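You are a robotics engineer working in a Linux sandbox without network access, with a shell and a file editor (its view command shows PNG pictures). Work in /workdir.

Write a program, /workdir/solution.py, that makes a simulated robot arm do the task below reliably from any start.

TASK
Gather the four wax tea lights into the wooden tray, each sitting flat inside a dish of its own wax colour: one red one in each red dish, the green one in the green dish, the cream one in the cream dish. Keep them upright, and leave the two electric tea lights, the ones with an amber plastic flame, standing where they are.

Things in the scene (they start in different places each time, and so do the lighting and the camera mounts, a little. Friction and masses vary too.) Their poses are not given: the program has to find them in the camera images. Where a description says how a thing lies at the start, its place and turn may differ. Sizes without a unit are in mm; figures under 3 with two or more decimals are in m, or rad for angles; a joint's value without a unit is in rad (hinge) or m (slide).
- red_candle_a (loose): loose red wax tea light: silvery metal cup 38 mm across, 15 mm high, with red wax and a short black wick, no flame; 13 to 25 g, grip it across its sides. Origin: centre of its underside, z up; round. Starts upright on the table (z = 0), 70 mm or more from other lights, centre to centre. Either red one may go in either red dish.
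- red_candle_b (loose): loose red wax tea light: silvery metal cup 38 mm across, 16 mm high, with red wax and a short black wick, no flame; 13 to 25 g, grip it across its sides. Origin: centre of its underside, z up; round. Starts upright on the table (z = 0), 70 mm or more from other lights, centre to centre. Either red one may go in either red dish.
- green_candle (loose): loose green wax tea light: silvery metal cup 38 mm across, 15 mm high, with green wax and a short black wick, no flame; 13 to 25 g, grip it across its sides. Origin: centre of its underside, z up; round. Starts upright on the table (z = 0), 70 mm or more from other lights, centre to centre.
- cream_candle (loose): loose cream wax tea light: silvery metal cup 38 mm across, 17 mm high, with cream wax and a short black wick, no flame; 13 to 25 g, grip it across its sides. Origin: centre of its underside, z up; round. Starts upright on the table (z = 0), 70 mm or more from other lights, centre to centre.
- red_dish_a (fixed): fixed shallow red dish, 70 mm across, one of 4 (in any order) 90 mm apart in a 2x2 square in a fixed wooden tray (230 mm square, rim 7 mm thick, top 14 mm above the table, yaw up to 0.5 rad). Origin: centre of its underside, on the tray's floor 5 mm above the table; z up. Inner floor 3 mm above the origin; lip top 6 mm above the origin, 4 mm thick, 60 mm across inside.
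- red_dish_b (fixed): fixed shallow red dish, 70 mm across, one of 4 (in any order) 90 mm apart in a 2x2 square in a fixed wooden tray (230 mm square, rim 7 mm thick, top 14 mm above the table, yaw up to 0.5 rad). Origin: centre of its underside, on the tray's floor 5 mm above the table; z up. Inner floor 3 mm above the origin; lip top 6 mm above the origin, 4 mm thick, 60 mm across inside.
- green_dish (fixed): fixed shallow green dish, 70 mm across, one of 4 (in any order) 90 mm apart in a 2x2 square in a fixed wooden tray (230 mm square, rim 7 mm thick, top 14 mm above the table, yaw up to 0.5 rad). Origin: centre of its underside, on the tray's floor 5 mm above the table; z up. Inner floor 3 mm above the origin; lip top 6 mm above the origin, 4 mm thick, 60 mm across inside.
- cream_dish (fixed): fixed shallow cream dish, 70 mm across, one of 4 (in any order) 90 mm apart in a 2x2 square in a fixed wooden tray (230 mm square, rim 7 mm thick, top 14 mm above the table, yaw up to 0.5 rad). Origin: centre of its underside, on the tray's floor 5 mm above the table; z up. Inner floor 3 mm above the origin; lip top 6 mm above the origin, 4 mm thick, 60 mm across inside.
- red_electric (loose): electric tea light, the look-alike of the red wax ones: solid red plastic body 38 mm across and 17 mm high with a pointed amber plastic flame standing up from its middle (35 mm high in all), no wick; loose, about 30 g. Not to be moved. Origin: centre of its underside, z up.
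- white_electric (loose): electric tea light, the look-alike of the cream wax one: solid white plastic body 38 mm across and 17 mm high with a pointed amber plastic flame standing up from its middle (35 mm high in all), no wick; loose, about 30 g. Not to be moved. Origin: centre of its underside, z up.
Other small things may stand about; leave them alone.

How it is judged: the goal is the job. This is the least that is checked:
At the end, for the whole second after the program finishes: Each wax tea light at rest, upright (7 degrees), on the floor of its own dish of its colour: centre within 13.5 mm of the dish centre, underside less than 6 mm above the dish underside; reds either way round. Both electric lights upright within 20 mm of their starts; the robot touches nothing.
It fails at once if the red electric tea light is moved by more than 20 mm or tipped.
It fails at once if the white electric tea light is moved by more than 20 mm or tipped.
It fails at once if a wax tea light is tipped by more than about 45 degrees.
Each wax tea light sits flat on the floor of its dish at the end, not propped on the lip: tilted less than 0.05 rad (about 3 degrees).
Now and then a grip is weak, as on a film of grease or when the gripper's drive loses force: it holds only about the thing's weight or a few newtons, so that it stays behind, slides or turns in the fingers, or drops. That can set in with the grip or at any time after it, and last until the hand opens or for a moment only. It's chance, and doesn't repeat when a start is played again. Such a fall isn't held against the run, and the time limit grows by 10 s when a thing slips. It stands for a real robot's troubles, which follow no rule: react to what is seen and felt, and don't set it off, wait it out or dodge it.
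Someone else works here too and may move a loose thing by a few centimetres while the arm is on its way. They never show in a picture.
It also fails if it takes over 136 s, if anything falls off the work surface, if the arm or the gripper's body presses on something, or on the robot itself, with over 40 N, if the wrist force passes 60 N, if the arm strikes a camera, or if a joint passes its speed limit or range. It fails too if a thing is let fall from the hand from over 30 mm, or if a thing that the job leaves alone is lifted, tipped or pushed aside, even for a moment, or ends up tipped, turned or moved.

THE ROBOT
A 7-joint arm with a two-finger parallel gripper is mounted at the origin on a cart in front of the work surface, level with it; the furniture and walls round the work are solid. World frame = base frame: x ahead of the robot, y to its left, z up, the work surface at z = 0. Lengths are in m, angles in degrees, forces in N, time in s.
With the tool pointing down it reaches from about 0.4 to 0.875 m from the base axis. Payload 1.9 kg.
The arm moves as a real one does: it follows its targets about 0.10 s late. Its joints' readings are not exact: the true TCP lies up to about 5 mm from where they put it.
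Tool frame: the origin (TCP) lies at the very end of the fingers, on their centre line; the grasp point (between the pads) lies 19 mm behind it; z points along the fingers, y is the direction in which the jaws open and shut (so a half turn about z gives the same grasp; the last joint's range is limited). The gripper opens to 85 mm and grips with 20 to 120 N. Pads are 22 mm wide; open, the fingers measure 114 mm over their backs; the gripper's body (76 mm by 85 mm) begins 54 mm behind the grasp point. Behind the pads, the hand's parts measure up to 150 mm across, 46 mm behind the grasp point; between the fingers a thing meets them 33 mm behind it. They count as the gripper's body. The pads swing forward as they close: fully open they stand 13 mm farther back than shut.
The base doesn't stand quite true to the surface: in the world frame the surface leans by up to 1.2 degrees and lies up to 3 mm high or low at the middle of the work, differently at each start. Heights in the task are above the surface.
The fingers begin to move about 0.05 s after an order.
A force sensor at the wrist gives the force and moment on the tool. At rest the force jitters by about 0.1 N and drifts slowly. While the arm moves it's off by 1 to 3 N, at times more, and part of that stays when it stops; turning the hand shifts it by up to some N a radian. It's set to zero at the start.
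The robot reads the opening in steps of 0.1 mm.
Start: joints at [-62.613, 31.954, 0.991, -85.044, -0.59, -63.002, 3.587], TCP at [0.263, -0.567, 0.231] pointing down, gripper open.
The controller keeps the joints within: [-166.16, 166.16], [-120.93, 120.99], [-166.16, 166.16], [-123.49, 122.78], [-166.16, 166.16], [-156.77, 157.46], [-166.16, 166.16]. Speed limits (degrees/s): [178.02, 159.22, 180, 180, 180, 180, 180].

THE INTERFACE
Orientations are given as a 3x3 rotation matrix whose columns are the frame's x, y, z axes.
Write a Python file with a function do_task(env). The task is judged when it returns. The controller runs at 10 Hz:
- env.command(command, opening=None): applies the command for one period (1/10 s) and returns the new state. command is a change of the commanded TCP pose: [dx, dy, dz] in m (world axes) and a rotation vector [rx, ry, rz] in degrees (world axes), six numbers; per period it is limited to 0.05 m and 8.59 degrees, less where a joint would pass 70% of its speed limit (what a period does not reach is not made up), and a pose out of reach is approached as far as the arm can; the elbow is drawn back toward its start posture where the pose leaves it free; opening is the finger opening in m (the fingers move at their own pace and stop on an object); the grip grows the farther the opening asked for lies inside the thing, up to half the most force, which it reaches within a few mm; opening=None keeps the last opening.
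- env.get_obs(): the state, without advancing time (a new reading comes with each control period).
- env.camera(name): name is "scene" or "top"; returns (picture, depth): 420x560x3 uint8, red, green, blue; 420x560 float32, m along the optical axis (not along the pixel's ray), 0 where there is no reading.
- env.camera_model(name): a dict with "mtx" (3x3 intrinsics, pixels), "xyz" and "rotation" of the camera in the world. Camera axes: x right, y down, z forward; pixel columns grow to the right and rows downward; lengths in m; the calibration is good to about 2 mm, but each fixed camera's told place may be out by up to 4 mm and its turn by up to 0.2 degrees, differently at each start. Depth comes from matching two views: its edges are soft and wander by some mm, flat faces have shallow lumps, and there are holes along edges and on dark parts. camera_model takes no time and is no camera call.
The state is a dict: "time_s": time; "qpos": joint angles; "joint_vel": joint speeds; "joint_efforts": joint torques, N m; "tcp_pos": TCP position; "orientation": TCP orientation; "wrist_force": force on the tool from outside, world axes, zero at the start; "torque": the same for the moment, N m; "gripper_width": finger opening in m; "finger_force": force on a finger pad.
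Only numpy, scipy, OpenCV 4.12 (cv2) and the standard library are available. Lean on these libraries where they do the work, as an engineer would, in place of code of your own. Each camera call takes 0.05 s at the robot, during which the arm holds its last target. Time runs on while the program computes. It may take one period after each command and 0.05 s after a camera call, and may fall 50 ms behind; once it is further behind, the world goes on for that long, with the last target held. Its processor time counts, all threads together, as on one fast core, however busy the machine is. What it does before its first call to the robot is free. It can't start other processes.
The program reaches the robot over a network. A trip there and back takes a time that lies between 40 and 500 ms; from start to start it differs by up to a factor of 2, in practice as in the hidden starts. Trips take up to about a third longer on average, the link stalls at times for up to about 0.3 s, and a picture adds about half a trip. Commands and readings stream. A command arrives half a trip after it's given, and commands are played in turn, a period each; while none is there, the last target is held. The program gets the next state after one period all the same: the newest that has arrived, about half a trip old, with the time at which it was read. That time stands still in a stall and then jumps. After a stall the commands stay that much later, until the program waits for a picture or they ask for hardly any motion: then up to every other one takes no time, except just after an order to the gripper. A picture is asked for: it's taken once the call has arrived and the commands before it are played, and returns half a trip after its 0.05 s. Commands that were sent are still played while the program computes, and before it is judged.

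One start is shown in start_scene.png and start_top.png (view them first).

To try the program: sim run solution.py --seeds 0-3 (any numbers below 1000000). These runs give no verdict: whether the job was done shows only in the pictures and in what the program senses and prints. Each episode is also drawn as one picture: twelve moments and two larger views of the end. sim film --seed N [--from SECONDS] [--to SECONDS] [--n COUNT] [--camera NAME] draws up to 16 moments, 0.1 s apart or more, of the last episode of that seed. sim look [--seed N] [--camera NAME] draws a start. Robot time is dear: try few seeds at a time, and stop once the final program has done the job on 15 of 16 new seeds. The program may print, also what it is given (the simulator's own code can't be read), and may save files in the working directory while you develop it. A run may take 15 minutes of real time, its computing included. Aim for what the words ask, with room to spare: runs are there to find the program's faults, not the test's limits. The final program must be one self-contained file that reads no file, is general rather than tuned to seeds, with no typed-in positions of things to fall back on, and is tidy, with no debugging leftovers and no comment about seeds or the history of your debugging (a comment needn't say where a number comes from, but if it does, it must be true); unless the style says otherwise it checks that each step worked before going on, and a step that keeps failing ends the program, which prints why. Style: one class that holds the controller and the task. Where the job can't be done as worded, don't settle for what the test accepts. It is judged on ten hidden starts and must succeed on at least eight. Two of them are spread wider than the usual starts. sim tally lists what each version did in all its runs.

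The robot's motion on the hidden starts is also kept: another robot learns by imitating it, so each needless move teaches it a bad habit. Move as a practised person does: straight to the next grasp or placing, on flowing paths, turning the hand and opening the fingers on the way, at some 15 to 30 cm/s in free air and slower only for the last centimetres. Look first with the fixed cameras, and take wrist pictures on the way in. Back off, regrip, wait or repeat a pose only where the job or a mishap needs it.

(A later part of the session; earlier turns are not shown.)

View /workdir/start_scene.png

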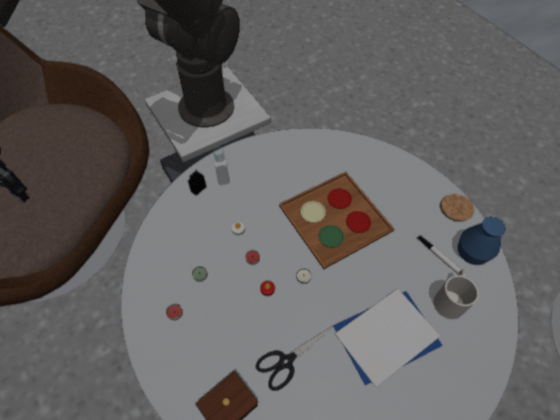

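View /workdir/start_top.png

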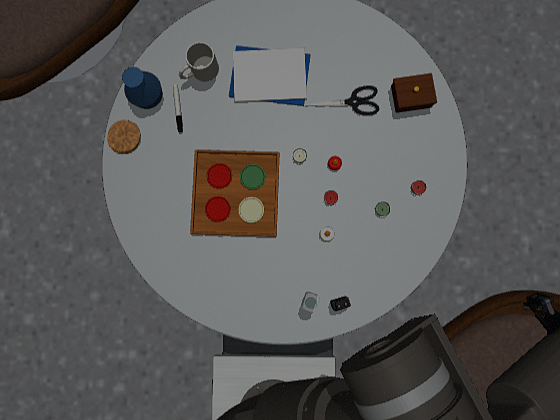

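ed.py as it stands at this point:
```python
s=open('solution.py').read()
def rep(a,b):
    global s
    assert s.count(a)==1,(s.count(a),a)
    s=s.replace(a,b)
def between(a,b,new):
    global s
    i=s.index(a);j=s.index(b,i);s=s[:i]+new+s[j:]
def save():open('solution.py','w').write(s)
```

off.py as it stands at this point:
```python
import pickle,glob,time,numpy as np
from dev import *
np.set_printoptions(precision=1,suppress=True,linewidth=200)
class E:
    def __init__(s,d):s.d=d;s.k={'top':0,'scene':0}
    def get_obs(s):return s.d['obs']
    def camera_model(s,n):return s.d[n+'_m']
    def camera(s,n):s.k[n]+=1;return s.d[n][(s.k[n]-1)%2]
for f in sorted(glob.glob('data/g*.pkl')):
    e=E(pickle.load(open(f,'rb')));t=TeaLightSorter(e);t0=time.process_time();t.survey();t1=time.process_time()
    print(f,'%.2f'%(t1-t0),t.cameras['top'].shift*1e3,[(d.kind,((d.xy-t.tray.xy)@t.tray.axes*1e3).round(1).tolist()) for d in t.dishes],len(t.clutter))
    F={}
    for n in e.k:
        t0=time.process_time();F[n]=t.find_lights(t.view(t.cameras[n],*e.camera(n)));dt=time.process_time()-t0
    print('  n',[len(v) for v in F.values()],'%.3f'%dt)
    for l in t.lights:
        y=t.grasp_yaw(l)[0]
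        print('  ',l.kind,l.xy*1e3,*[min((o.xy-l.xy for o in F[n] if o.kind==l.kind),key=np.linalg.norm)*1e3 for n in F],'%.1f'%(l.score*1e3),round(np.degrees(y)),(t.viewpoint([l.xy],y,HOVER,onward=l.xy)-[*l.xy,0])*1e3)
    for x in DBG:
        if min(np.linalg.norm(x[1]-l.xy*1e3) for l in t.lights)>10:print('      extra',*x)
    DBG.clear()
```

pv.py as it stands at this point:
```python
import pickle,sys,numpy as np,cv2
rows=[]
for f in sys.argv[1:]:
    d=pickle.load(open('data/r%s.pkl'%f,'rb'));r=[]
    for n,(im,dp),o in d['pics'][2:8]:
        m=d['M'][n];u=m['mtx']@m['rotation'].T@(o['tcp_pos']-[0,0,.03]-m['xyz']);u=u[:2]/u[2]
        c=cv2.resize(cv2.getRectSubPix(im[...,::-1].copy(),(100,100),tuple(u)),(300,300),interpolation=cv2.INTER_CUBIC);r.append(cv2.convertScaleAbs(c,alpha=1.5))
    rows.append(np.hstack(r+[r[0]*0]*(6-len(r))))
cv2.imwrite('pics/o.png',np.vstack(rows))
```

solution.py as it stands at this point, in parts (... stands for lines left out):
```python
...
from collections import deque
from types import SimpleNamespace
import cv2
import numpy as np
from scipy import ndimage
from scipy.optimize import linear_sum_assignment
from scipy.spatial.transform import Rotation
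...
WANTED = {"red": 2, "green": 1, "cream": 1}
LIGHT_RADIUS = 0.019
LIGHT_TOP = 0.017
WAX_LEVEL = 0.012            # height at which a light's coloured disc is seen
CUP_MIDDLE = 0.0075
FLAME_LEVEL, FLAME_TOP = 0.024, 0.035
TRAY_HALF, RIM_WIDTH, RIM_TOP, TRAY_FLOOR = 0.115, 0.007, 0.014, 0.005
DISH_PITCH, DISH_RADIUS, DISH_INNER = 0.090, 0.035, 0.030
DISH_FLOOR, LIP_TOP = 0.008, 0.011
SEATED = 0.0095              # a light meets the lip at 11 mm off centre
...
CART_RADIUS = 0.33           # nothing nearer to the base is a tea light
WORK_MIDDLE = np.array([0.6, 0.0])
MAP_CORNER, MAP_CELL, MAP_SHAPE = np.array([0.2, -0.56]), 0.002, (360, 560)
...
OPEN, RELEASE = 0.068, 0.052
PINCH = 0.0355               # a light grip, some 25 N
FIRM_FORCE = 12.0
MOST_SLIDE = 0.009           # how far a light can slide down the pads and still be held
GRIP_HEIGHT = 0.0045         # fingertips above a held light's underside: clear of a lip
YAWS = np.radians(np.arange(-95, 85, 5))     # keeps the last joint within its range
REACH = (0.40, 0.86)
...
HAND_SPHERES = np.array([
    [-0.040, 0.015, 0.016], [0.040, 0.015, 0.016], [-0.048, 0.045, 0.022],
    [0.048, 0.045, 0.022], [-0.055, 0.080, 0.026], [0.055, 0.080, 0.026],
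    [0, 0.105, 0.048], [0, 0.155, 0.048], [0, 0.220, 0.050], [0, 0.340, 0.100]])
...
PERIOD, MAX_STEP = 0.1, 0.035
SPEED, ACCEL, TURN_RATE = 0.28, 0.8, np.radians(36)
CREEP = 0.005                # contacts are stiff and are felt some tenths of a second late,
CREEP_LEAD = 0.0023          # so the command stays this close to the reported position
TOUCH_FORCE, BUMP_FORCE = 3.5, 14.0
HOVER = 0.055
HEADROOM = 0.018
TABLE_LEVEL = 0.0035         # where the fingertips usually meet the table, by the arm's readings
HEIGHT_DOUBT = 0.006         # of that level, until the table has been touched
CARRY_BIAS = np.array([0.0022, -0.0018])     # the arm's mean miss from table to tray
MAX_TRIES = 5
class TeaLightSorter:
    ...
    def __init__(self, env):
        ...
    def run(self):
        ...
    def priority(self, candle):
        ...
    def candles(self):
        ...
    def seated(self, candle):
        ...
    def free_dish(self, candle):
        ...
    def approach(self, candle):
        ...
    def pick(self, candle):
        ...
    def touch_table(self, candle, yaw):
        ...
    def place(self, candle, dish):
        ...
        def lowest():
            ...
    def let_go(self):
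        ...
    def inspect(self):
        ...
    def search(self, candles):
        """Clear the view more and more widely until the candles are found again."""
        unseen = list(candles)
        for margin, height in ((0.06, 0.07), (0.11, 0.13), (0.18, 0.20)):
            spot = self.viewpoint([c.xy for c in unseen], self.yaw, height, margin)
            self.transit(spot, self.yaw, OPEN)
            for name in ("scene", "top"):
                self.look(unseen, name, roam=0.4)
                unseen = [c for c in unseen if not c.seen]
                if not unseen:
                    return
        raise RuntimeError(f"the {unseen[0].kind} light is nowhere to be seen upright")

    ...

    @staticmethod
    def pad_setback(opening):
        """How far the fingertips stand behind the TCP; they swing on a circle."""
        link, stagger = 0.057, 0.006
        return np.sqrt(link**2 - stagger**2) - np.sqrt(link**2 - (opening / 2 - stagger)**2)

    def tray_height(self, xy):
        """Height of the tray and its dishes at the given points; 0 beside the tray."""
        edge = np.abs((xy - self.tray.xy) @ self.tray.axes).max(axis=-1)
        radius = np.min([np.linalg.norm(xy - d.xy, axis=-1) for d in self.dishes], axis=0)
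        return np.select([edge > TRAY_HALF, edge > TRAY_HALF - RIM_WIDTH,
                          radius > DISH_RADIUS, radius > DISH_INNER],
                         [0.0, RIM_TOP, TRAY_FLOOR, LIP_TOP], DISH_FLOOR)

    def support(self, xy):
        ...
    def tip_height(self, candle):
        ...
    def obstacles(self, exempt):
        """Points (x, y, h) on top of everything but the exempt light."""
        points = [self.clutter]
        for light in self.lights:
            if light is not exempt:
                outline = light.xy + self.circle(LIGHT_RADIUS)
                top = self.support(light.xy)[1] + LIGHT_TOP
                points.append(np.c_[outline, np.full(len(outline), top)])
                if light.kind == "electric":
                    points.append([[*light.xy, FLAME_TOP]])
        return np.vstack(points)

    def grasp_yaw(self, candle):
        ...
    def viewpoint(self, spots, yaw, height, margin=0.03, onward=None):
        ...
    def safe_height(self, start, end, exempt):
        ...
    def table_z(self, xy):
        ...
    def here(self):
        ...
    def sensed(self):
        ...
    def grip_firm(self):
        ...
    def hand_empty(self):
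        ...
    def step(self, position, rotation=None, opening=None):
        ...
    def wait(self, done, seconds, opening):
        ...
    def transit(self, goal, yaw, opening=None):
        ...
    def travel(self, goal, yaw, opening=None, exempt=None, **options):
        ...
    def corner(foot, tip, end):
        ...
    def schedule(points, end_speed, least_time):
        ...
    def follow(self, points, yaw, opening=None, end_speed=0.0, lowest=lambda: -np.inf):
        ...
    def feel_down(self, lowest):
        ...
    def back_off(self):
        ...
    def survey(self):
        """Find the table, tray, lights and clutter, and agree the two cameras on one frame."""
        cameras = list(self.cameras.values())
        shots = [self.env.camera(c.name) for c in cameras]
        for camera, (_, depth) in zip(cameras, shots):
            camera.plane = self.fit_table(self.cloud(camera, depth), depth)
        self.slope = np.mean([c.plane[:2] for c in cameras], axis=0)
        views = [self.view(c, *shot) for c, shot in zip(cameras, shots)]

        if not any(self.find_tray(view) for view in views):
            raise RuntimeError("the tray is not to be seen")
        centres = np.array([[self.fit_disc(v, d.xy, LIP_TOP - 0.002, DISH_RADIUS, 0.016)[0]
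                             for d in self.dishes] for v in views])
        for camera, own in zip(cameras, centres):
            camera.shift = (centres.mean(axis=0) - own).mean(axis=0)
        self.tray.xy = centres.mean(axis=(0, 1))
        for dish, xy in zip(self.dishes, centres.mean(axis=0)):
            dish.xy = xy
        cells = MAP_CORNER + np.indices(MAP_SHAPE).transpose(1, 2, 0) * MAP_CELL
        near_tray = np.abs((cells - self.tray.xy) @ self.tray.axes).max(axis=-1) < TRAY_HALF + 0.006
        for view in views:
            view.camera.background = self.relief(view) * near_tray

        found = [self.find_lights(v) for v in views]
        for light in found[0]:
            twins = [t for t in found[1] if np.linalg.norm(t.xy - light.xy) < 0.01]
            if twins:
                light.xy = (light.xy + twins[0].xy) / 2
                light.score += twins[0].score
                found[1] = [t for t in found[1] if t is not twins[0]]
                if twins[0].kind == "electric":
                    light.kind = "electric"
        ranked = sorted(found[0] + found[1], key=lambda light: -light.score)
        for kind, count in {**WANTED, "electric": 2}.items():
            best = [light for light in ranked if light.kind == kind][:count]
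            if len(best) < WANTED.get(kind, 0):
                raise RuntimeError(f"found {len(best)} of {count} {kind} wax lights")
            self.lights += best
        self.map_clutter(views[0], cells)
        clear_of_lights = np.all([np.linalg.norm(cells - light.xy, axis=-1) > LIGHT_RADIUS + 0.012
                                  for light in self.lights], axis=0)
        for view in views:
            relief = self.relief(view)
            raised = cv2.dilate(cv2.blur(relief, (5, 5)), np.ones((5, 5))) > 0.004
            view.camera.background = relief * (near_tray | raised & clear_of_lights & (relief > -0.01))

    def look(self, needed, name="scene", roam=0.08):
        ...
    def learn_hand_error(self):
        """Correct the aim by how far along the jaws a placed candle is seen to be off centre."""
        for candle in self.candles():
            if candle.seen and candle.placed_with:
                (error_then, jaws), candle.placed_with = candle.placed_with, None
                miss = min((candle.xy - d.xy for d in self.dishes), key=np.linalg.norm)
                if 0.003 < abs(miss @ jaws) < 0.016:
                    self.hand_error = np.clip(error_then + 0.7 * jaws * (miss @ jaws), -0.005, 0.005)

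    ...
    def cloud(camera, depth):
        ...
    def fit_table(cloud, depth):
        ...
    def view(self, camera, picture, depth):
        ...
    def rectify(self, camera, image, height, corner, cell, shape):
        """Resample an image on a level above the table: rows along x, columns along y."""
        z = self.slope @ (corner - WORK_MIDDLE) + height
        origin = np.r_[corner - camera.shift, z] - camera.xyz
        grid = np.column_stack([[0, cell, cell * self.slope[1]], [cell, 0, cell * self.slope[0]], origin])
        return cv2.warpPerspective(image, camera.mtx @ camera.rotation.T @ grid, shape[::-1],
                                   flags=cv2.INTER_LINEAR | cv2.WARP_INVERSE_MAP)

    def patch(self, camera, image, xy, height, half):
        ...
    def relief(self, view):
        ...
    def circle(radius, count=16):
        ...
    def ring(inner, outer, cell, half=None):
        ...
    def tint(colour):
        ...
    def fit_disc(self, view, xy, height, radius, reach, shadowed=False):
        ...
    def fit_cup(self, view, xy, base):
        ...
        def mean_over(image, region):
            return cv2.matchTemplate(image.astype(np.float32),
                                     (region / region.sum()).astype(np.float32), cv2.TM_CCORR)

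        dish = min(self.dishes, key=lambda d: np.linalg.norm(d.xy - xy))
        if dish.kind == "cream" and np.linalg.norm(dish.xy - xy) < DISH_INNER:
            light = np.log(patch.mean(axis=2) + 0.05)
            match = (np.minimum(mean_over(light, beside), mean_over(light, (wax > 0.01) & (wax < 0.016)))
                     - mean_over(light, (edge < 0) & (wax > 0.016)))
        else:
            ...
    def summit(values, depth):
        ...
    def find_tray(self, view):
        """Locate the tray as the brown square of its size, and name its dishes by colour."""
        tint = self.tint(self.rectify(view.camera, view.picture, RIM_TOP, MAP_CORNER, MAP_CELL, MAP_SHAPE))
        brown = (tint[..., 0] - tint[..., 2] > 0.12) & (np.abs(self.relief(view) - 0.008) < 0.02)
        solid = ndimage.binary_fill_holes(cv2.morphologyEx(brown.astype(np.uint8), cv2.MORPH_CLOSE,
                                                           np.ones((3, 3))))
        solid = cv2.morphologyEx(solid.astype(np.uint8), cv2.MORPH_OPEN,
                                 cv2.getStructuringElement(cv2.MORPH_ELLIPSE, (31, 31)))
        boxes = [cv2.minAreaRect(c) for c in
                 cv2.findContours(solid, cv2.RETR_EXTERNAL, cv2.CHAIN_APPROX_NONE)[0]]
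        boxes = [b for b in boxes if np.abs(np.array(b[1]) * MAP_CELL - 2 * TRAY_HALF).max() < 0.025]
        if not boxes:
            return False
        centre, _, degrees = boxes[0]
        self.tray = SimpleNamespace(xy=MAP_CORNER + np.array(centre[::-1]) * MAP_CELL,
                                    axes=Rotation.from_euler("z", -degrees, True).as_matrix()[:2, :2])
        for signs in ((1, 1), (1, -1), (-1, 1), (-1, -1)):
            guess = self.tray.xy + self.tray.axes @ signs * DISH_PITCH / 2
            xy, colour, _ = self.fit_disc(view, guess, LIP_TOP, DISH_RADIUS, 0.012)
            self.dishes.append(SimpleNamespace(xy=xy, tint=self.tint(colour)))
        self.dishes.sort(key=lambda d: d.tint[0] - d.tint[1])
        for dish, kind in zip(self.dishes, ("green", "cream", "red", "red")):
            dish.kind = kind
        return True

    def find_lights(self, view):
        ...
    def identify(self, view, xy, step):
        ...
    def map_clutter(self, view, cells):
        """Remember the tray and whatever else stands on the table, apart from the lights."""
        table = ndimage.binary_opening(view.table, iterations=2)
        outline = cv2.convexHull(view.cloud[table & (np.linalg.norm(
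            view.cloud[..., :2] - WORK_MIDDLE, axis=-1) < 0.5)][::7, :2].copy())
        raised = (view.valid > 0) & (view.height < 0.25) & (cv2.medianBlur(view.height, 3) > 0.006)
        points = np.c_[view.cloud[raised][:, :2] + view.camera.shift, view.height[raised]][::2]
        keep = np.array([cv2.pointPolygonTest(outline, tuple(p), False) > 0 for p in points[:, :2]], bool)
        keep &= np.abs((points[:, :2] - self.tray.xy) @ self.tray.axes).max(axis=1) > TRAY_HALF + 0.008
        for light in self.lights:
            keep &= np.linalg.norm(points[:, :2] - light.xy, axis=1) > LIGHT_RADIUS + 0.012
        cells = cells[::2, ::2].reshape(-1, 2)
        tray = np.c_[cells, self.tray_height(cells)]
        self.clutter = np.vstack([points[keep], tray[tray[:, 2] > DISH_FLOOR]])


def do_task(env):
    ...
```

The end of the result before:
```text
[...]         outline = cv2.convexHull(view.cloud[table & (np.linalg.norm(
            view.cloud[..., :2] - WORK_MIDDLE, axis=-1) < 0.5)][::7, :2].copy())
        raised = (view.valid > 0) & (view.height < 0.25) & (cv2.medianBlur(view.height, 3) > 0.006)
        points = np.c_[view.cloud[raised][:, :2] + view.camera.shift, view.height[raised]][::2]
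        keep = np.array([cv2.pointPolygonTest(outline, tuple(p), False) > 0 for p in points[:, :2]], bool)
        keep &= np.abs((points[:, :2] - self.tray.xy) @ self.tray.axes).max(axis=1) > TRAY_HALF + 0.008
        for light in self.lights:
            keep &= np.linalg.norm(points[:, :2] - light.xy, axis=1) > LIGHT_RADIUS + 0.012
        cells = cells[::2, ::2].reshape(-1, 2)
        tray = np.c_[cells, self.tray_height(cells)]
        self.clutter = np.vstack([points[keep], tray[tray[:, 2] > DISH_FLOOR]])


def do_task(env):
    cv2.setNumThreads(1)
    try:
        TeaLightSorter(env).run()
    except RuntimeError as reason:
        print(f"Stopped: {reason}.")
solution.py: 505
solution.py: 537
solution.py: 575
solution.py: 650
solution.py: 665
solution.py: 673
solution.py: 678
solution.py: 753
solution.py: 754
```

```bash
cd /workdir; python3 - <<'E'
from ed import *
rep("for margin, height in ((0.06, 0.07), (0.11, 0.13), (0.18, 0.20)):","for margin, height, roam in ((0.06, 0.07, 0.3), (0.11, 0.13, 0.3), (0.18, 0.20, 0.9)):")
rep("name, roam=0.4)","name, roam)")
rep("""            view.camera.background = relief * (near_tray | raised & clear_of_lights & (relief > -0.01))
""","""            on_clutter = raised & clear_of_lights & (relief > -0.01)
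            view.camera.background = relief * (near_tray | on_clutter)
""")
rep("""                    self.hand_error = np.clip(error_then + 0.7 * jaws * (miss @ jaws), -0.005, 0.005)
""","""                    error = error_then + 0.7 * jaws * (miss @ jaws)
                    self.hand_error = np.clip(error, -0.005, 0.005)
""")
rep("""np.column_stack([[0, cell, cell * self.slope[1]], [cell, 0, cell * self.slope[0]], origin])""",
"""np.column_stack([cell * np.r_[0, 1, self.slope[1]],
                                cell * np.r_[1, 0, self.slope[0]], origin])""")
rep("""            match = (np.minimum(mean_over(light, beside), mean_over(light, (wax > 0.01) & (wax < 0.016)))
                     - mean_over(light, (edge < 0) & (wax > 0.016)))
""","""            within, wall = (wax > 0.01) & (wax < 0.016), (edge < 0) & (wax > 0.016)
            match = (np.minimum(mean_over(light, beside), mean_over(light, within))
                     - mean_over(light, wall))
""")
rep("""        tint = self.tint(self.rectify(view.camera, view.picture, RIM_TOP, MAP_CORNER, MAP_CELL, MAP_SHAPE))
""","""        tint = self.tint(self.rectify(view.camera, view.picture, RIM_TOP,
                                      MAP_CORNER, MAP_CELL, MAP_SHAPE))
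""")
rep("""        solid = ndimage.binary_fill_holes(cv2.morphologyEx(brown.astype(np.uint8), cv2.MORPH_CLOSE,
                                                           np.ones((3, 3))))
        solid = cv2.morphologyEx(solid.astype(np.uint8), cv2.MORPH_OPEN,""","""        brown = cv2.morphologyEx(brown.astype(np.uint8), cv2.MORPH_CLOSE, np.ones((3, 3)))
        solid = cv2.morphologyEx(ndimage.binary_fill_holes(brown).astype(np.uint8), cv2.MORPH_OPEN,""")
rep("""        boxes = [b for b in boxes if np.abs(np.array(b[1]) * MAP_CELL - 2 * TRAY_HALF).max() < 0.025]
""","""        boxes = [box for box in boxes
                 if np.abs(np.array(box[1]) * MAP_CELL - 2 * TRAY_HALF).max() < 0.025]
""")
rep("""        self.tray = SimpleNamespace(xy=MAP_CORNER + np.array(centre[::-1]) * MAP_CELL,
                                    axes=Rotation.from_euler("z", -degrees, True).as_matrix()[:2, :2])
""","""        axes = Rotation.from_euler("z", -degrees, degrees=True).as_matrix()[:2, :2]
        self.tray = SimpleNamespace(xy=MAP_CORNER + np.array(centre[::-1]) * MAP_CELL, axes=axes)
""")
between("        keep = np.array([cv2.point","        for light in self.lights:\n            keep","""        keep = np.array([cv2.pointPolygonTest(outline, tuple(p), False) > 0
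                         for p in points[:, :2]], bool)
        keep &= self.tray_extent(points[:, :2]) > TRAY_HALF + 0.008
""")
rep("np.abs((cells - self.tray.xy) @ self.tray.axes).max(axis=-1) <","self.tray_extent(cells) <")
rep("edge = np.abs((xy - self.tray.xy) @ self.tray.axes).max(axis=-1)","edge = self.tray_extent(xy)")
rep("    def tray_height(",'''    def tray_extent(self, xy):
        """Half the side of the square, aligned with the tray, on which each point lies."""
        return np.abs((xy - self.tray.xy) @ self.tray.axes).max(axis=-1)

    def tray_height(''')
save()
E
awk 'length>100{print FILENAME": "FNR}' solution.py; sed -n 320,510p solution.py; python3 mkdev.py; python3 off.py | grep -c ' n \[6, 6'; sim run solution.py --seeds 100-107
```

```text
        return np.array([*best, max(height, self.safe_height(best, best, None))])

    def safe_height(self, start, end, exempt):
        """The TCP height at which the hand passes over all between two places."""
        points = self.obstacles(exempt)
        way = end - start
        share = np.clip((points[:, :2] - start) @ way / max(way @ way, 1e-9), 0, 1)
        aside = np.linalg.norm(points[:, :2] - start - share[:, None] * way, axis=1)
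        underside = np.interp(aside, [0.055, 0.06, 0.09, 0.1], [0.0, 0.03, 0.055, 0.3])
        return (points[:, 2] - underside).max(initial=0.0) + HEADROOM

    # ---------------------------------------------------------------- motion

    def table_z(self, xy):
        return self.slope @ (xy - WORK_MIDDLE) + self.table_level

    @property
    def here(self):
        """The commanded TCP position."""
        return self.target - [0, 0, self.table_z(self.target[:2])]

    @property
    def sensed(self):
        """The TCP position that the robot last reported."""
        position = np.asarray(self.obs["tcp_pos"])
        return position - [0, 0, self.table_z(position[:2])]

    def grip_firm(self):
        return (self.obs["finger_force"] > FIRM_FORCE
                and abs(self.obs["gripper_width"] - 2 * LIGHT_RADIUS) < 0.004)

    def hand_empty(self):
        return self.obs["finger_force"] < 0.5 and self.obs["gripper_width"] < PINCH + 0.0003

    def step(self, position, rotation=None, opening=None):
        """Command one period of motion."""
        shift = np.asarray(position) + [0, 0, self.table_z(position[:2])] - self.target
        shift *= min(1.0, MAX_STEP / (np.linalg.norm(shift) + 1e-12))
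        rotation = self.rotation if rotation is None else rotation
        turn = (rotation * self.rotation.inv()).as_rotvec(degrees=True)
        self.obs = self.env.command(np.r_[shift, turn], opening)
        self.target, self.rotation = self.target + shift, rotation
        self.forces.append(self.obs["wrist_force"])

    def wait(self, done, seconds, opening):
        """Order the fingers and hold still until done() or the time is up."""
        for _ in range(round(seconds / PERIOD)):
            self.step(self.here, opening=opening)
            opening = None
            if done():
                return True
        return False

    def transit(self, goal, yaw, opening=None):
        """Travel through free air, where nothing may be touched."""
        if not self.travel(goal, yaw, opening):
            raise RuntimeError("the hand met something in free air")

    def travel(self, goal, yaw, opening=None, exempt=None, **options):
        """Move in one arc: up from the start, over what lies between, down onto the goal."""
        start, goal = self.here, np.asarray(goal, float)
        cruise = max(self.safe_height(start[:2], goal[:2], exempt), 0.04, min(start[2], goal[2]))
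        up, down = (np.r_[end[:2], max(cruise, end[2])] for end in (start, goal))
        rises, sinks = up[2] > start[2] + 0.003, down[2] > goal[2] + 0.003
        length = np.linalg.norm(down - up) + 1e-9
        bend = (down - up) * min(0.06 / length, 0.5 if rises and sinks else 1.0)
        leave = self.corner(start, up, up + bend) if rises else [start]
        arrive = self.corner(goal, down, down - bend)[::-1] if sinks else [goal]
        return self.follow(np.vstack([leave, arrive]), yaw, opening, **options)

    @staticmethod
    def corner(foot, tip, end):
        """A short straight rise from foot, then a curve round tip to end."""
        t = np.linspace(0, 1, 30)[:, None]
        start = foot + 0.2 * (tip - foot)
        return np.vstack([foot, (1 - t)**2 * start + 2 * t * (1 - t) * tip + t**2 * end])

    @staticmethod
    def schedule(points, end_speed, least_time):
        """Positions along a polyline, one per period, within the speed and acceleration limits."""
        knots = np.r_[0, np.cumsum(np.linalg.norm(np.diff(points, axis=0), axis=1) + 1e-9)]
        s = np.linspace(0, knots[-1], 200)
        path = np.column_stack([np.interp(s, knots, axis) for axis in points.T])
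        curvature = np.linalg.norm(ndimage.gaussian_filter1d(
            np.gradient(np.gradient(path, s, axis=0), s, axis=0), 2, axis=0), axis=1)
        limit = np.minimum(SPEED**2, ACCEL / (curvature + 1e-9))
        limit[0], limit[-1] = 0.0, end_speed**2
        braking = 0.6 * ACCEL
        ahead = s[:, None] - s
        speed = np.sqrt((limit + 2 * np.maximum(ACCEL * ahead, -braking * ahead)).min(axis=1))
        time = np.r_[0, np.cumsum(2 * np.diff(s) / (speed[1:] + speed[:-1]))]
        count = int(np.ceil(max(time[-1], least_time) / PERIOD))
        moments = np.linspace(0, time[-1], count + 1)[1:]
        return np.column_stack([np.interp(moments, time, axis) for axis in path.T])

    def follow(self, points, yaw, opening=None, end_speed=0.0, lowest=lambda: -np.inf):
        """Follow a path, turning and setting the fingers on the way. False if cut short.

        lowest() is asked each period for the least height to descend to; None calls a halt.
        """
        lean = Rotation.from_rotvec([self.slope[1], -self.slope[0], 0.0])
        first, first_yaw = self.rotation, self.yaw
        turn = (lean * Rotation.from_euler("xz", [np.pi, yaw]) * first.inv()).as_rotvec()
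        path = self.schedule(np.asarray(points, float), end_speed, np.linalg.norm(turn) / TURN_RATE)
        starts_low, ends_low = path[[0, -1], 2] < FLAME_TOP
        early, late = 0.15 * starts_low, 1 - 0.3 * ends_low
        came_free, stride = not starts_low, np.zeros(3)
        for i, position in enumerate(path):
            floor = lowest()
            if floor is None:
                for fade in (0.6, 0.3):
                    self.step(self.here + fade * stride * [1, 1, stride[2] > 0])
                return False
            position[2] = max(position[2], min(floor, self.here[2]))
            stride = position - self.here
            share = np.clip(((i + 1) / len(path) - early) / (late - early), 0, 1)
            turned = 0.5 - 0.5 * np.cos(np.pi * share)
            self.step(position, Rotation.from_rotvec(turn * turned) * first,
                      opening if i == len(path) // (2 if starts_low else 8) else None)
            self.yaw = first_yaw + (yaw - first_yaw) * turned
            pressing = np.linalg.norm(self.obs["wrist_force"]) > BUMP_FORCE
            if pressing and came_free:
                self.step(self.sensed + [0, 0, 0.001])
                return False
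            came_free |= i >= 6 and not pressing
        return True

    def feel_down(self, lowest):
        """Creep down to a touch and take the load off. Returns its height, or None without one."""
        rest = np.median(self.forces, axis=0)[2]
        while self.here[2] > lowest + 1e-6:
            close = self.sensed[2] - self.here[2] < CREEP_LEAD
            stride = CREEP * PERIOD * (1.0 if close else 0.4)
            self.step([*self.here[:2], max(self.here[2] - stride, lowest)])
            if self.obs["wrist_force"][2] - rest > TOUCH_FORCE:
                contact = self.sensed[2]
                self.step([*self.here[:2], contact + 0.0005])
                return contact
        return None

    def back_off(self):
        self.follow([self.here, [*self.here[:2], max(HOVER, self.here[2] + 0.02)]], self.yaw)

    # ------------------------------------------------------------ perception

    def survey(self):
        """Find the table, tray, lights and clutter, and agree the two cameras on one frame."""
        cameras = list(self.cameras.values())
        shots = [self.env.camera(c.name) for c in cameras]
        for camera, (_, depth) in zip(cameras, shots):
            camera.plane = self.fit_table(self.cloud(camera, depth), depth)
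        self.slope = np.mean([c.plane[:2] for c in cameras], axis=0)
        views = [self.view(c, *shot) for c, shot in zip(cameras, shots)]

        if not any(self.find_tray(view) for view in views):
            raise RuntimeError("the tray is not to be seen")
        centres = np.array([[self.fit_disc(v, d.xy, LIP_TOP - 0.002, DISH_RADIUS, 0.016)[0]
                             for d in self.dishes] for v in views])
        for camera, own in zip(cameras, centres):
            camera.shift = (centres.mean(axis=0) - own).mean(axis=0)
        self.tray.xy = centres.mean(axis=(0, 1))
        for dish, xy in zip(self.dishes, centres.mean(axis=0)):
            dish.xy = xy
        cells = MAP_CORNER + np.indices(MAP_SHAPE).transpose(1, 2, 0) * MAP_CELL
        near_tray = self.tray_extent(cells) < TRAY_HALF + 0.006
        for view in views:
            view.camera.background = self.relief(view) * near_tray

        found = [self.find_lights(v) for v in views]
        for light in found[0]:
            twins = [t for t in found[1] if np.linalg.norm(t.xy - light.xy) < 0.01]
            if twins:
                light.xy = (light.xy + twins[0].xy) / 2
                light.score += twins[0].score
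                found[1] = [t for t in found[1] if t is not twins[0]]
                if twins[0].kind == "electric":
                    light.kind = "electric"
        ranked = sorted(found[0] + found[1], key=lambda light: -light.score)
        for kind, count in {**WANTED, "electric": 2}.items():
            best = [light for light in ranked if light.kind == kind][:count]
            if len(best) < WANTED.get(kind, 0):
                raise RuntimeError(f"found {len(best)} of {count} {kind} wax lights")
            self.lights += best
        self.map_clutter(views[0], cells)
        clear_of_lights = np.all([np.linalg.norm(cells - light.xy, axis=-1) > LIGHT_RADIUS + 0.012
                                  for light in self.lights], axis=0)
        for view in views:
            relief = self.relief(view)
            raised = cv2.dilate(cv2.blur(relief, (5, 5)), np.ones((5, 5))) > 0.004
            on_clutter = raised & clear_of_lights & (relief > -0.01)
            view.camera.background = relief * (near_tray | on_clutter)
8
seed 100: ran (35.1 s, 0.19 s of it while the program computed)
  peaks (forces smoothed over 0.04 s; joint_speed as a share of its limit): {'wrist_N': 24.75, 'joint_speed': 0.18}
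  printed:
    All four wax tea lights sit in their dishes.
seed 101: ran (36.18 s, 0.2 s of it while the program computed)
  peaks (forces smoothed over 0.04 s; joint_speed as a share of its limit): {'wrist_N': 41.0, 'joint_speed': 0.27}
  printed:
    All four wax tea lights sit in their dishes.
seed 102: ran (31.87 s, 0.19 s of it while the program computed)
  peaks (forces smoothed over 0.04 s; joint_speed as a share of its limit): {'wrist_N': 24.0, 'joint_speed': 0.18}; upsets: ['red_candle_a was moved 26 mm at 2.0 s']
  printed:
    All four wax tea lights sit in their dishes.
seed 103: ran (37.68 s, 0.2 s of it while the program computed)
  peaks (forces smoothed over 0.04 s; joint_speed as a share of its limit): {'wrist_N': 16.03, 'joint_speed': 0.19}; upsets: ['red_candle_a was moved 18 mm at 2.1 s']
  printed:
    The red light slipped out of the hand.
    All four wax tea lights sit in their dishes.
seed 104: ran (41.02 s, 0.17 s of it while the program computed)
  peaks (forces smoothed over 0.04 s; joint_speed as a share of its limit): {'wrist_N': 20.72, 'joint_speed': 0.19}
  printed:
    The red light slipped out of the hand.
    All four wax tea lights sit in their dishes.
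seed 105: ran (32.19 s, 0.17 s of it while the program computed)
  peaks (forces smoothed over 0.04 s; joint_speed as a share of its limit): {'wrist_N': 30.67, 'joint_speed': 0.27}; upsets: ['red_candle_a was moved 29 mm at 11.3 s']
  printed:
    All four wax tea lights sit in their dishes.
seed 106: ran (41.28 s, 0.17 s of it while the program computed)
  peaks (forces smoothed over 0.04 s; joint_speed as a share of its limit): {'wrist_N': 18.43, 'joint_speed': 0.18}
  printed:
    The red light slipped out of the hand.
    The red light slipped out of the hand.
    All four wax tea lights sit in their dishes.
seed 107: ran (30.2 s, 0.18 s of it while the program computed)
  peaks (forces smoothed over 0.04 s; joint_speed as a share of its limit): {'wrist_N': 27.12, 'joint_speed': 0.19}
  printed:
    All four wax tea lights sit in their dishes.
seed 100 drawn, picture: /workdir/pics/film_49_100.png
seed 101 drawn, picture: /workdir/pics/film_49_101.png
seed 102 drawn, picture: /workdir/pics/film_49_102.png
seed 103 drawn, picture: /workdir/pics/film_49_103.png
seed 104 drawn, picture: /workdir/pics/film_49_104.png
seed 105 drawn, picture: /workdir/pics/film_49_105.png
seed 106 drawn, picture: /workdir/pics/film_49_106.png
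seed 107 drawn, picture: /workdir/pics/film_49_107.png
8 run
```

```bash
cd /workdir; sim run solution.py --seeds 108-115; cat > mt.py <<'E'
import cv2,glob,numpy as np
T=[]
for s in range(100,116):
    im=cv2.imread(sorted(glob.glob('pics/film_*_%d.png'%s))[-1])[675:,600:]
    c=cv2.convertScaleAbs(cv2.resize(im[110:350,140:460],(480,360),interpolation=cv2.INTER_CUBIC),alpha=1.3);cv2.putText(c,str(s),(5,20),0,.7,(0,255,255),2);T.append(c)
cv2.imwrite('pics/o.png',np.vstack([np.hstack(T[i:i+4]) for i in range(0,16,4)]))
E
python3 mt.py
```

View /workdir/pics/o.png

```text
seed 108: ran (31.82 s, 0.2 s of it while the program computed)
  peaks (forces smoothed over 0.04 s; joint_speed as a share of its limit): {'wrist_N': 25.69, 'joint_speed': 0.21}; upsets: ['red_candle_a was moved 27 mm at 2.5 s']
  printed:
    All four wax tea lights sit in their dishes.
seed 109: ran (35.89 s, 0.19 s of it while the program computed)
  peaks (forces smoothed over 0.04 s; joint_speed as a share of its limit): {'wrist_N': 27.18, 'joint_speed': 0.18}
  printed:
    The red light slipped out of the hand.
    All four wax tea lights sit in their dishes.
seed 110: ran (33.1 s, 0.18 s of it while the program computed)
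  peaks (forces smoothed over 0.04 s; joint_speed as a share of its limit): {'wrist_N': 27.69, 'joint_speed': 0.21}
  printed:
    All four wax tea lights sit in their dishes.
seed 111: ran (37.83 s, 0.19 s of it while the program computed)
  peaks (forces smoothed over 0.04 s; joint_speed as a share of its limit): {'wrist_N': 24.5, 'joint_speed': 0.26}
  printed:
    All four wax tea lights sit in their dishes.
seed 112: ran (35.87 s, 0.17 s of it while the program computed)
  peaks (forces smoothed over 0.04 s; joint_speed as a share of its limit): {'wrist_N': 26.38, 'joint_speed': 0.2}
  printed:
    All four wax tea lights sit in their dishes.
seed 113: ran (33.88 s, 0.2 s of it while the program computed)
  peaks (forces smoothed over 0.04 s; joint_speed as a share of its limit): {'wrist_N': 27.01, 'joint_speed': 0.19}
  printed:
    All four wax tea lights sit in their dishes.
seed 114: ran (37.95 s, 0.17 s of it while the program computed)
  peaks (forces smoothed over 0.04 s; joint_speed as a share of its limit): {'wrist_N': 21.91, 'joint_speed': 0.21}
  printed:
    The red light slipped out of the hand.
    All four wax tea lights sit in their dishes.
seed 115: ran (32.87 s, 0.18 s of it while the program computed)
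  peaks (forces smoothed over 0.04 s; joint_speed as a share of its limit): {'wrist_N': 32.84, 'joint_speed': 0.28}
  printed:
    All four wax tea lights sit in their dishes.
seed 108 drawn, picture: /workdir/pics/film_57_108.png
seed 109 drawn, picture: /workdir/pics/film_57_109.png
seed 110 drawn, picture: /workdir/pics/film_57_110.png
seed 111 drawn, picture: /workdir/pics/film_57_111.png
seed 112 drawn, picture: /workdir/pics/film_57_112.png
seed 113 drawn, picture: /workdir/pics/film_57_113.png
seed 114 drawn, picture: /workdir/pics/film_57_114.png
seed 115 drawn, picture: /workdir/pics/film_57_115.png
8 run
```

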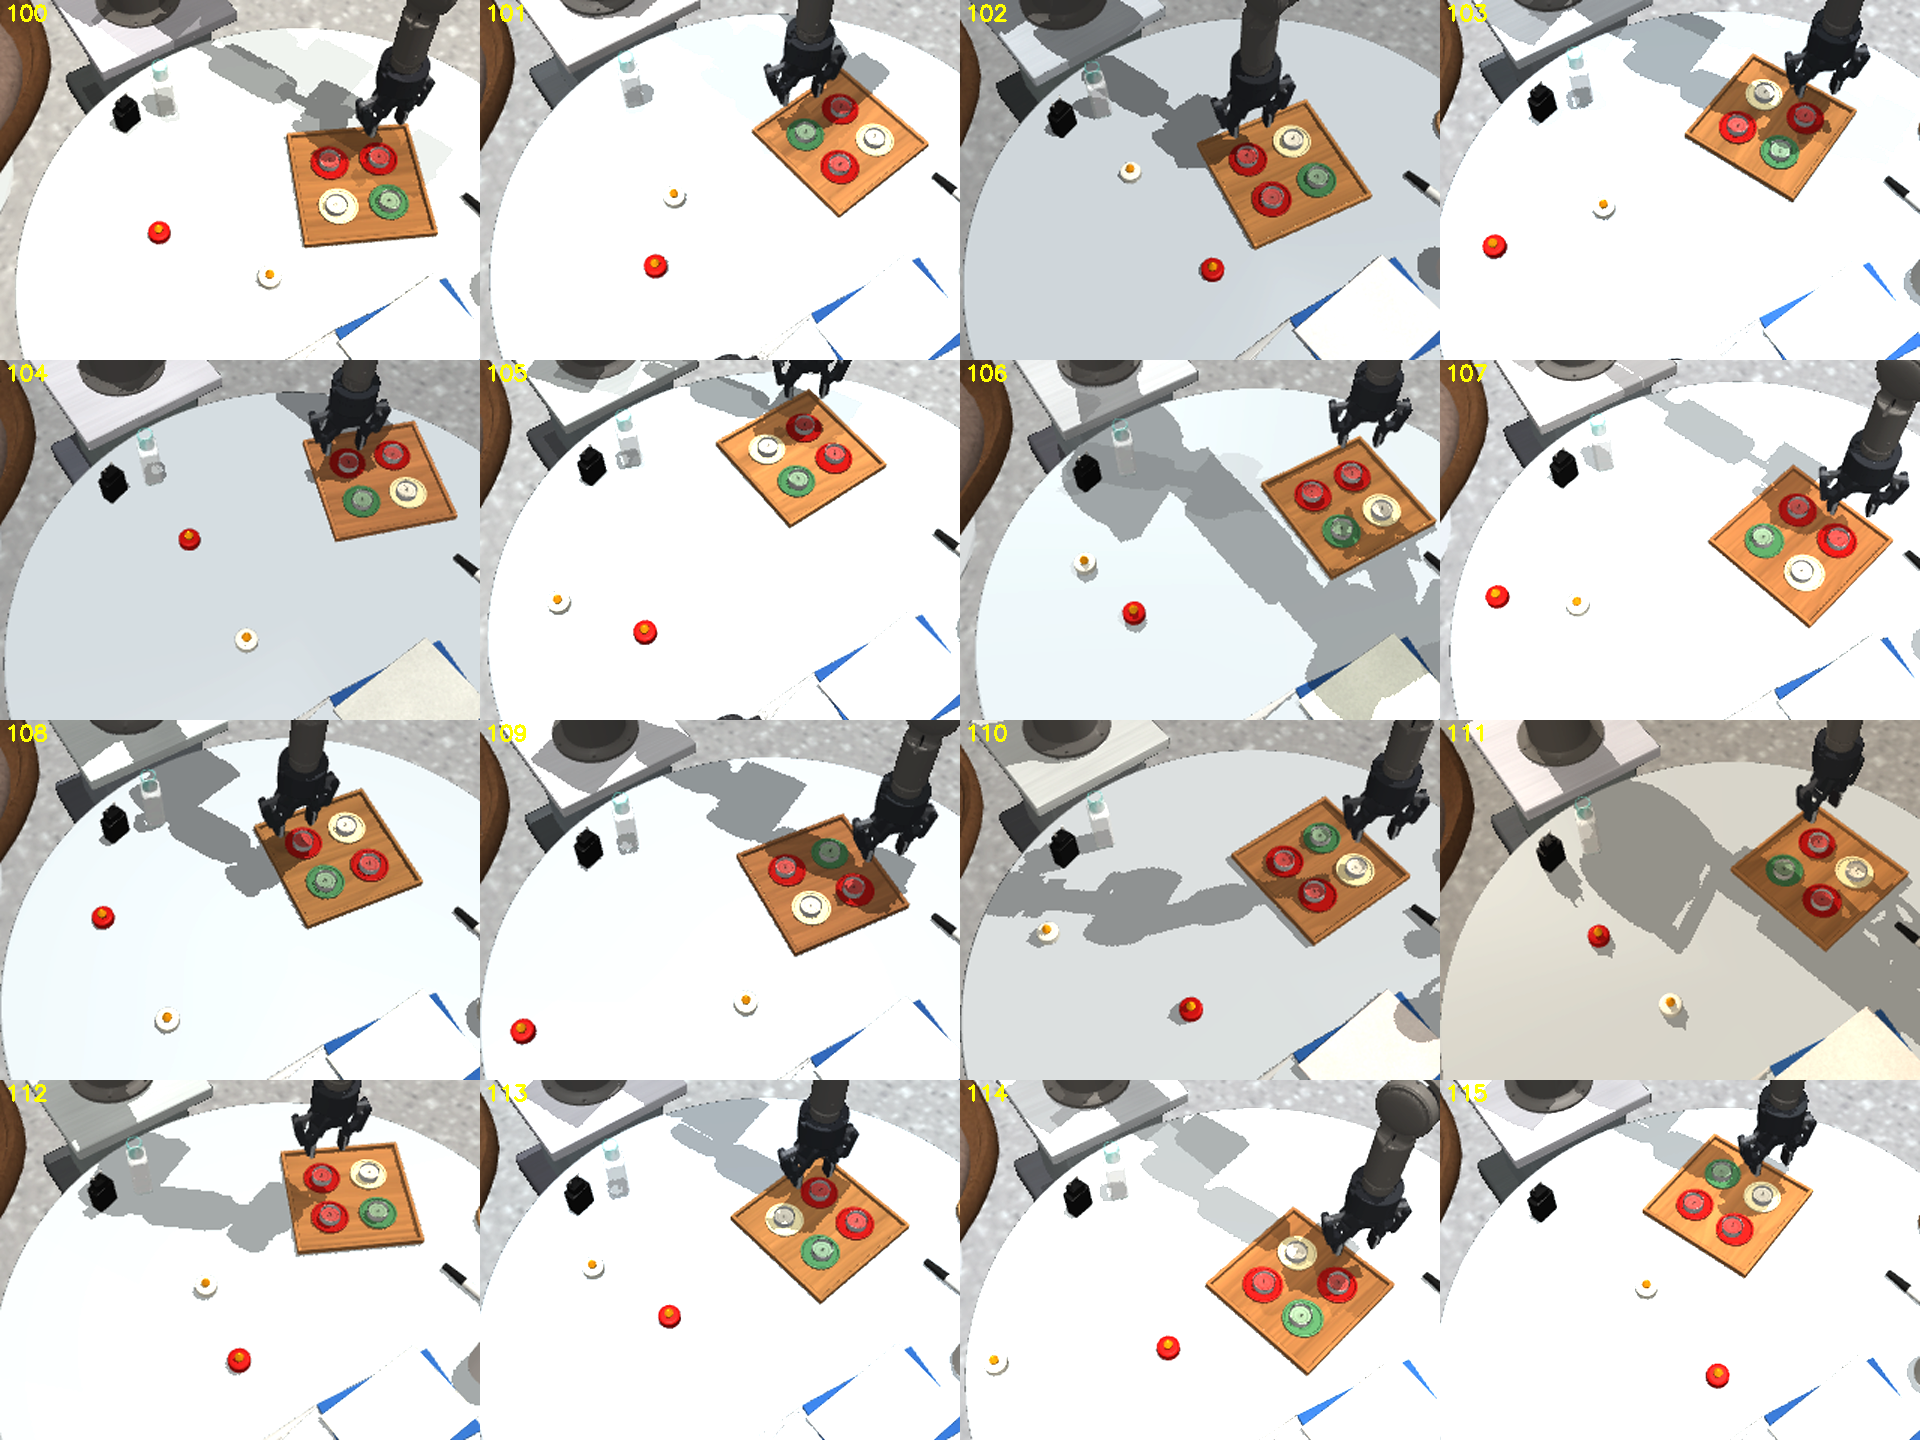

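```bash
cd /workdir; cat > mt.py <<'E'
import cv2,glob,numpy as np
T=[]
for s in range(100,116):
    im=cv2.imread(sorted(glob.glob('pics/film_*_%d.png'%s))[-1]);a=im[:225,:300];b=im[450:675,900:1200]
    c=np.hstack([a,b,cv2.convertScaleAbs(cv2.absdiff(a,b),alpha=3)])[55:225];c=c.copy();cv2.putText(c,str(s),(5,160),0,.6,(0,255,255),2);T.append(c)
cv2.imwrite('pics/o.png',np.vstack([np.hstack(T[i:i+2]) for i in range(0,16,2)]))
E
python3 mt.py; sim tally | tail -20; grep -n -i 'seed\|debug\|open(' solution.py
```

View /workdir/pics/o.png

```text
version 1, grab.py: 8 runs, on seeds 0-7; peak wrist force 0 N, highest fall 0 mm, largest shift of a thing to be left alone 0 mm
version 2, ex.py: 3 runs, on seeds 0-2; peak wrist force 60 N, highest fall 0 mm, largest shift of a thing to be left alone 0 mm
version 3, dev.py: 3 runs, on seeds 0-2; peak wrist force 33 N, highest fall 27 mm, largest shift of a thing to be left alone 0 mm
version 4, dev.py: 4 runs, on seeds 0-3; peak wrist force 48 N, highest fall 4 mm, largest shift of a thing to be left alone 0 mm
version 5, dev.py: 4 runs, on seeds 0-3; peak wrist force 44 N, highest fall 0 mm, largest shift of a thing to be left alone 0 mm
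version 6, ex.py: 3 runs, on seeds 4-6; peak wrist force 50 N, highest fall 0 mm, largest shift of a thing to be left alone 0 mm
version 7, dev.py: 7 runs, on seeds 3-9; peak wrist force 38 N, highest fall 1 mm, largest shift of a thing to be left alone 0 mm
version 8, dev.py: 7 runs, on seeds 5,10-15; peak wrist force 36 N, highest fall 1 mm, largest shift of a thing to be left alone 0 mm
version 9, ex.py: 2 runs, on seeds 16-17; peak wrist force 38 N, highest fall 2 mm, largest shift of a thing to be left alone 0 mm
version 10, solution.py as it stands: 16 runs, on seeds 100-115; peak wrist force 41 N, highest fall 1 mm, largest shift of a thing to be left alone 0 mm
```

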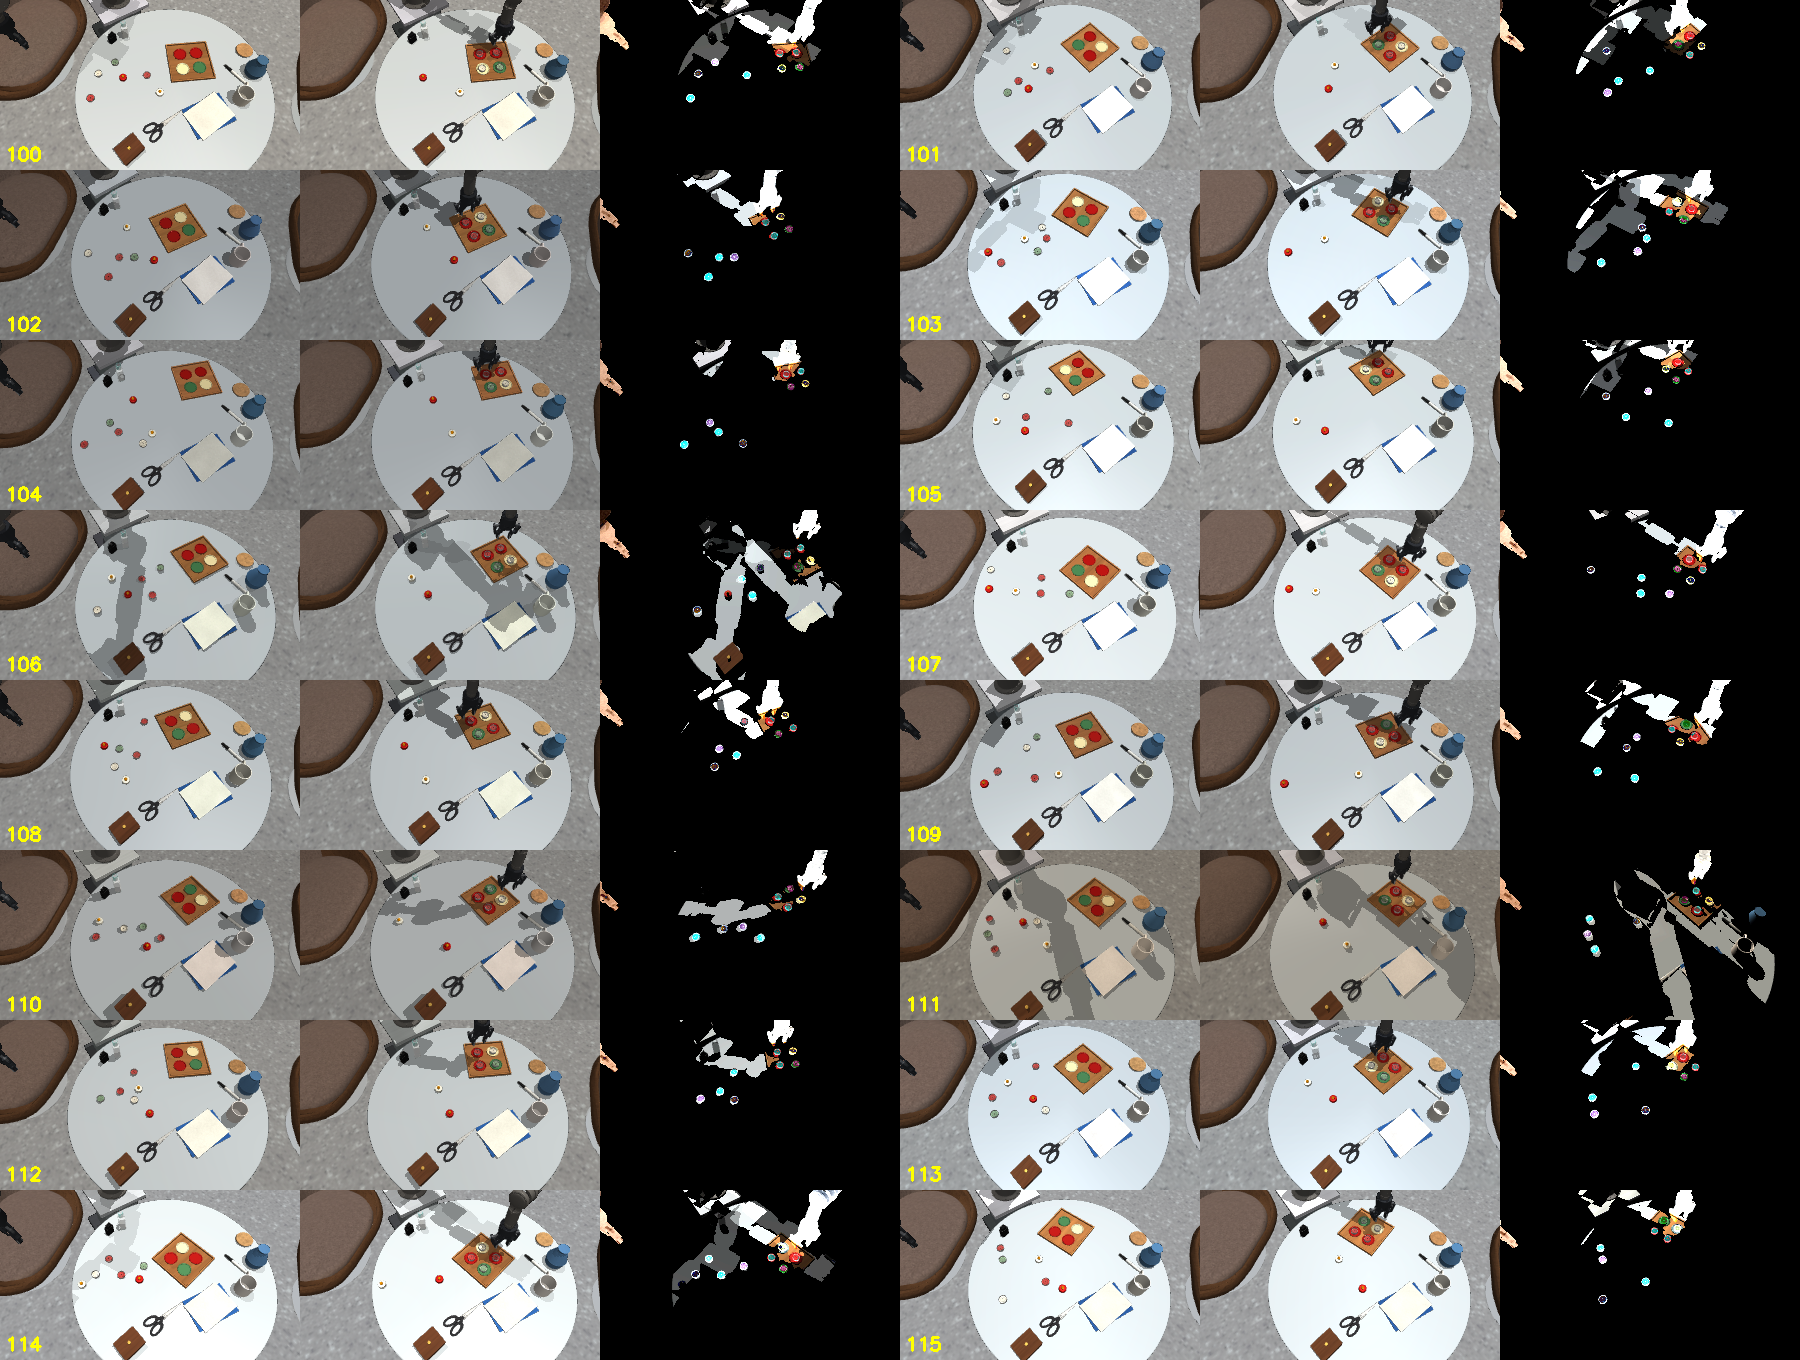

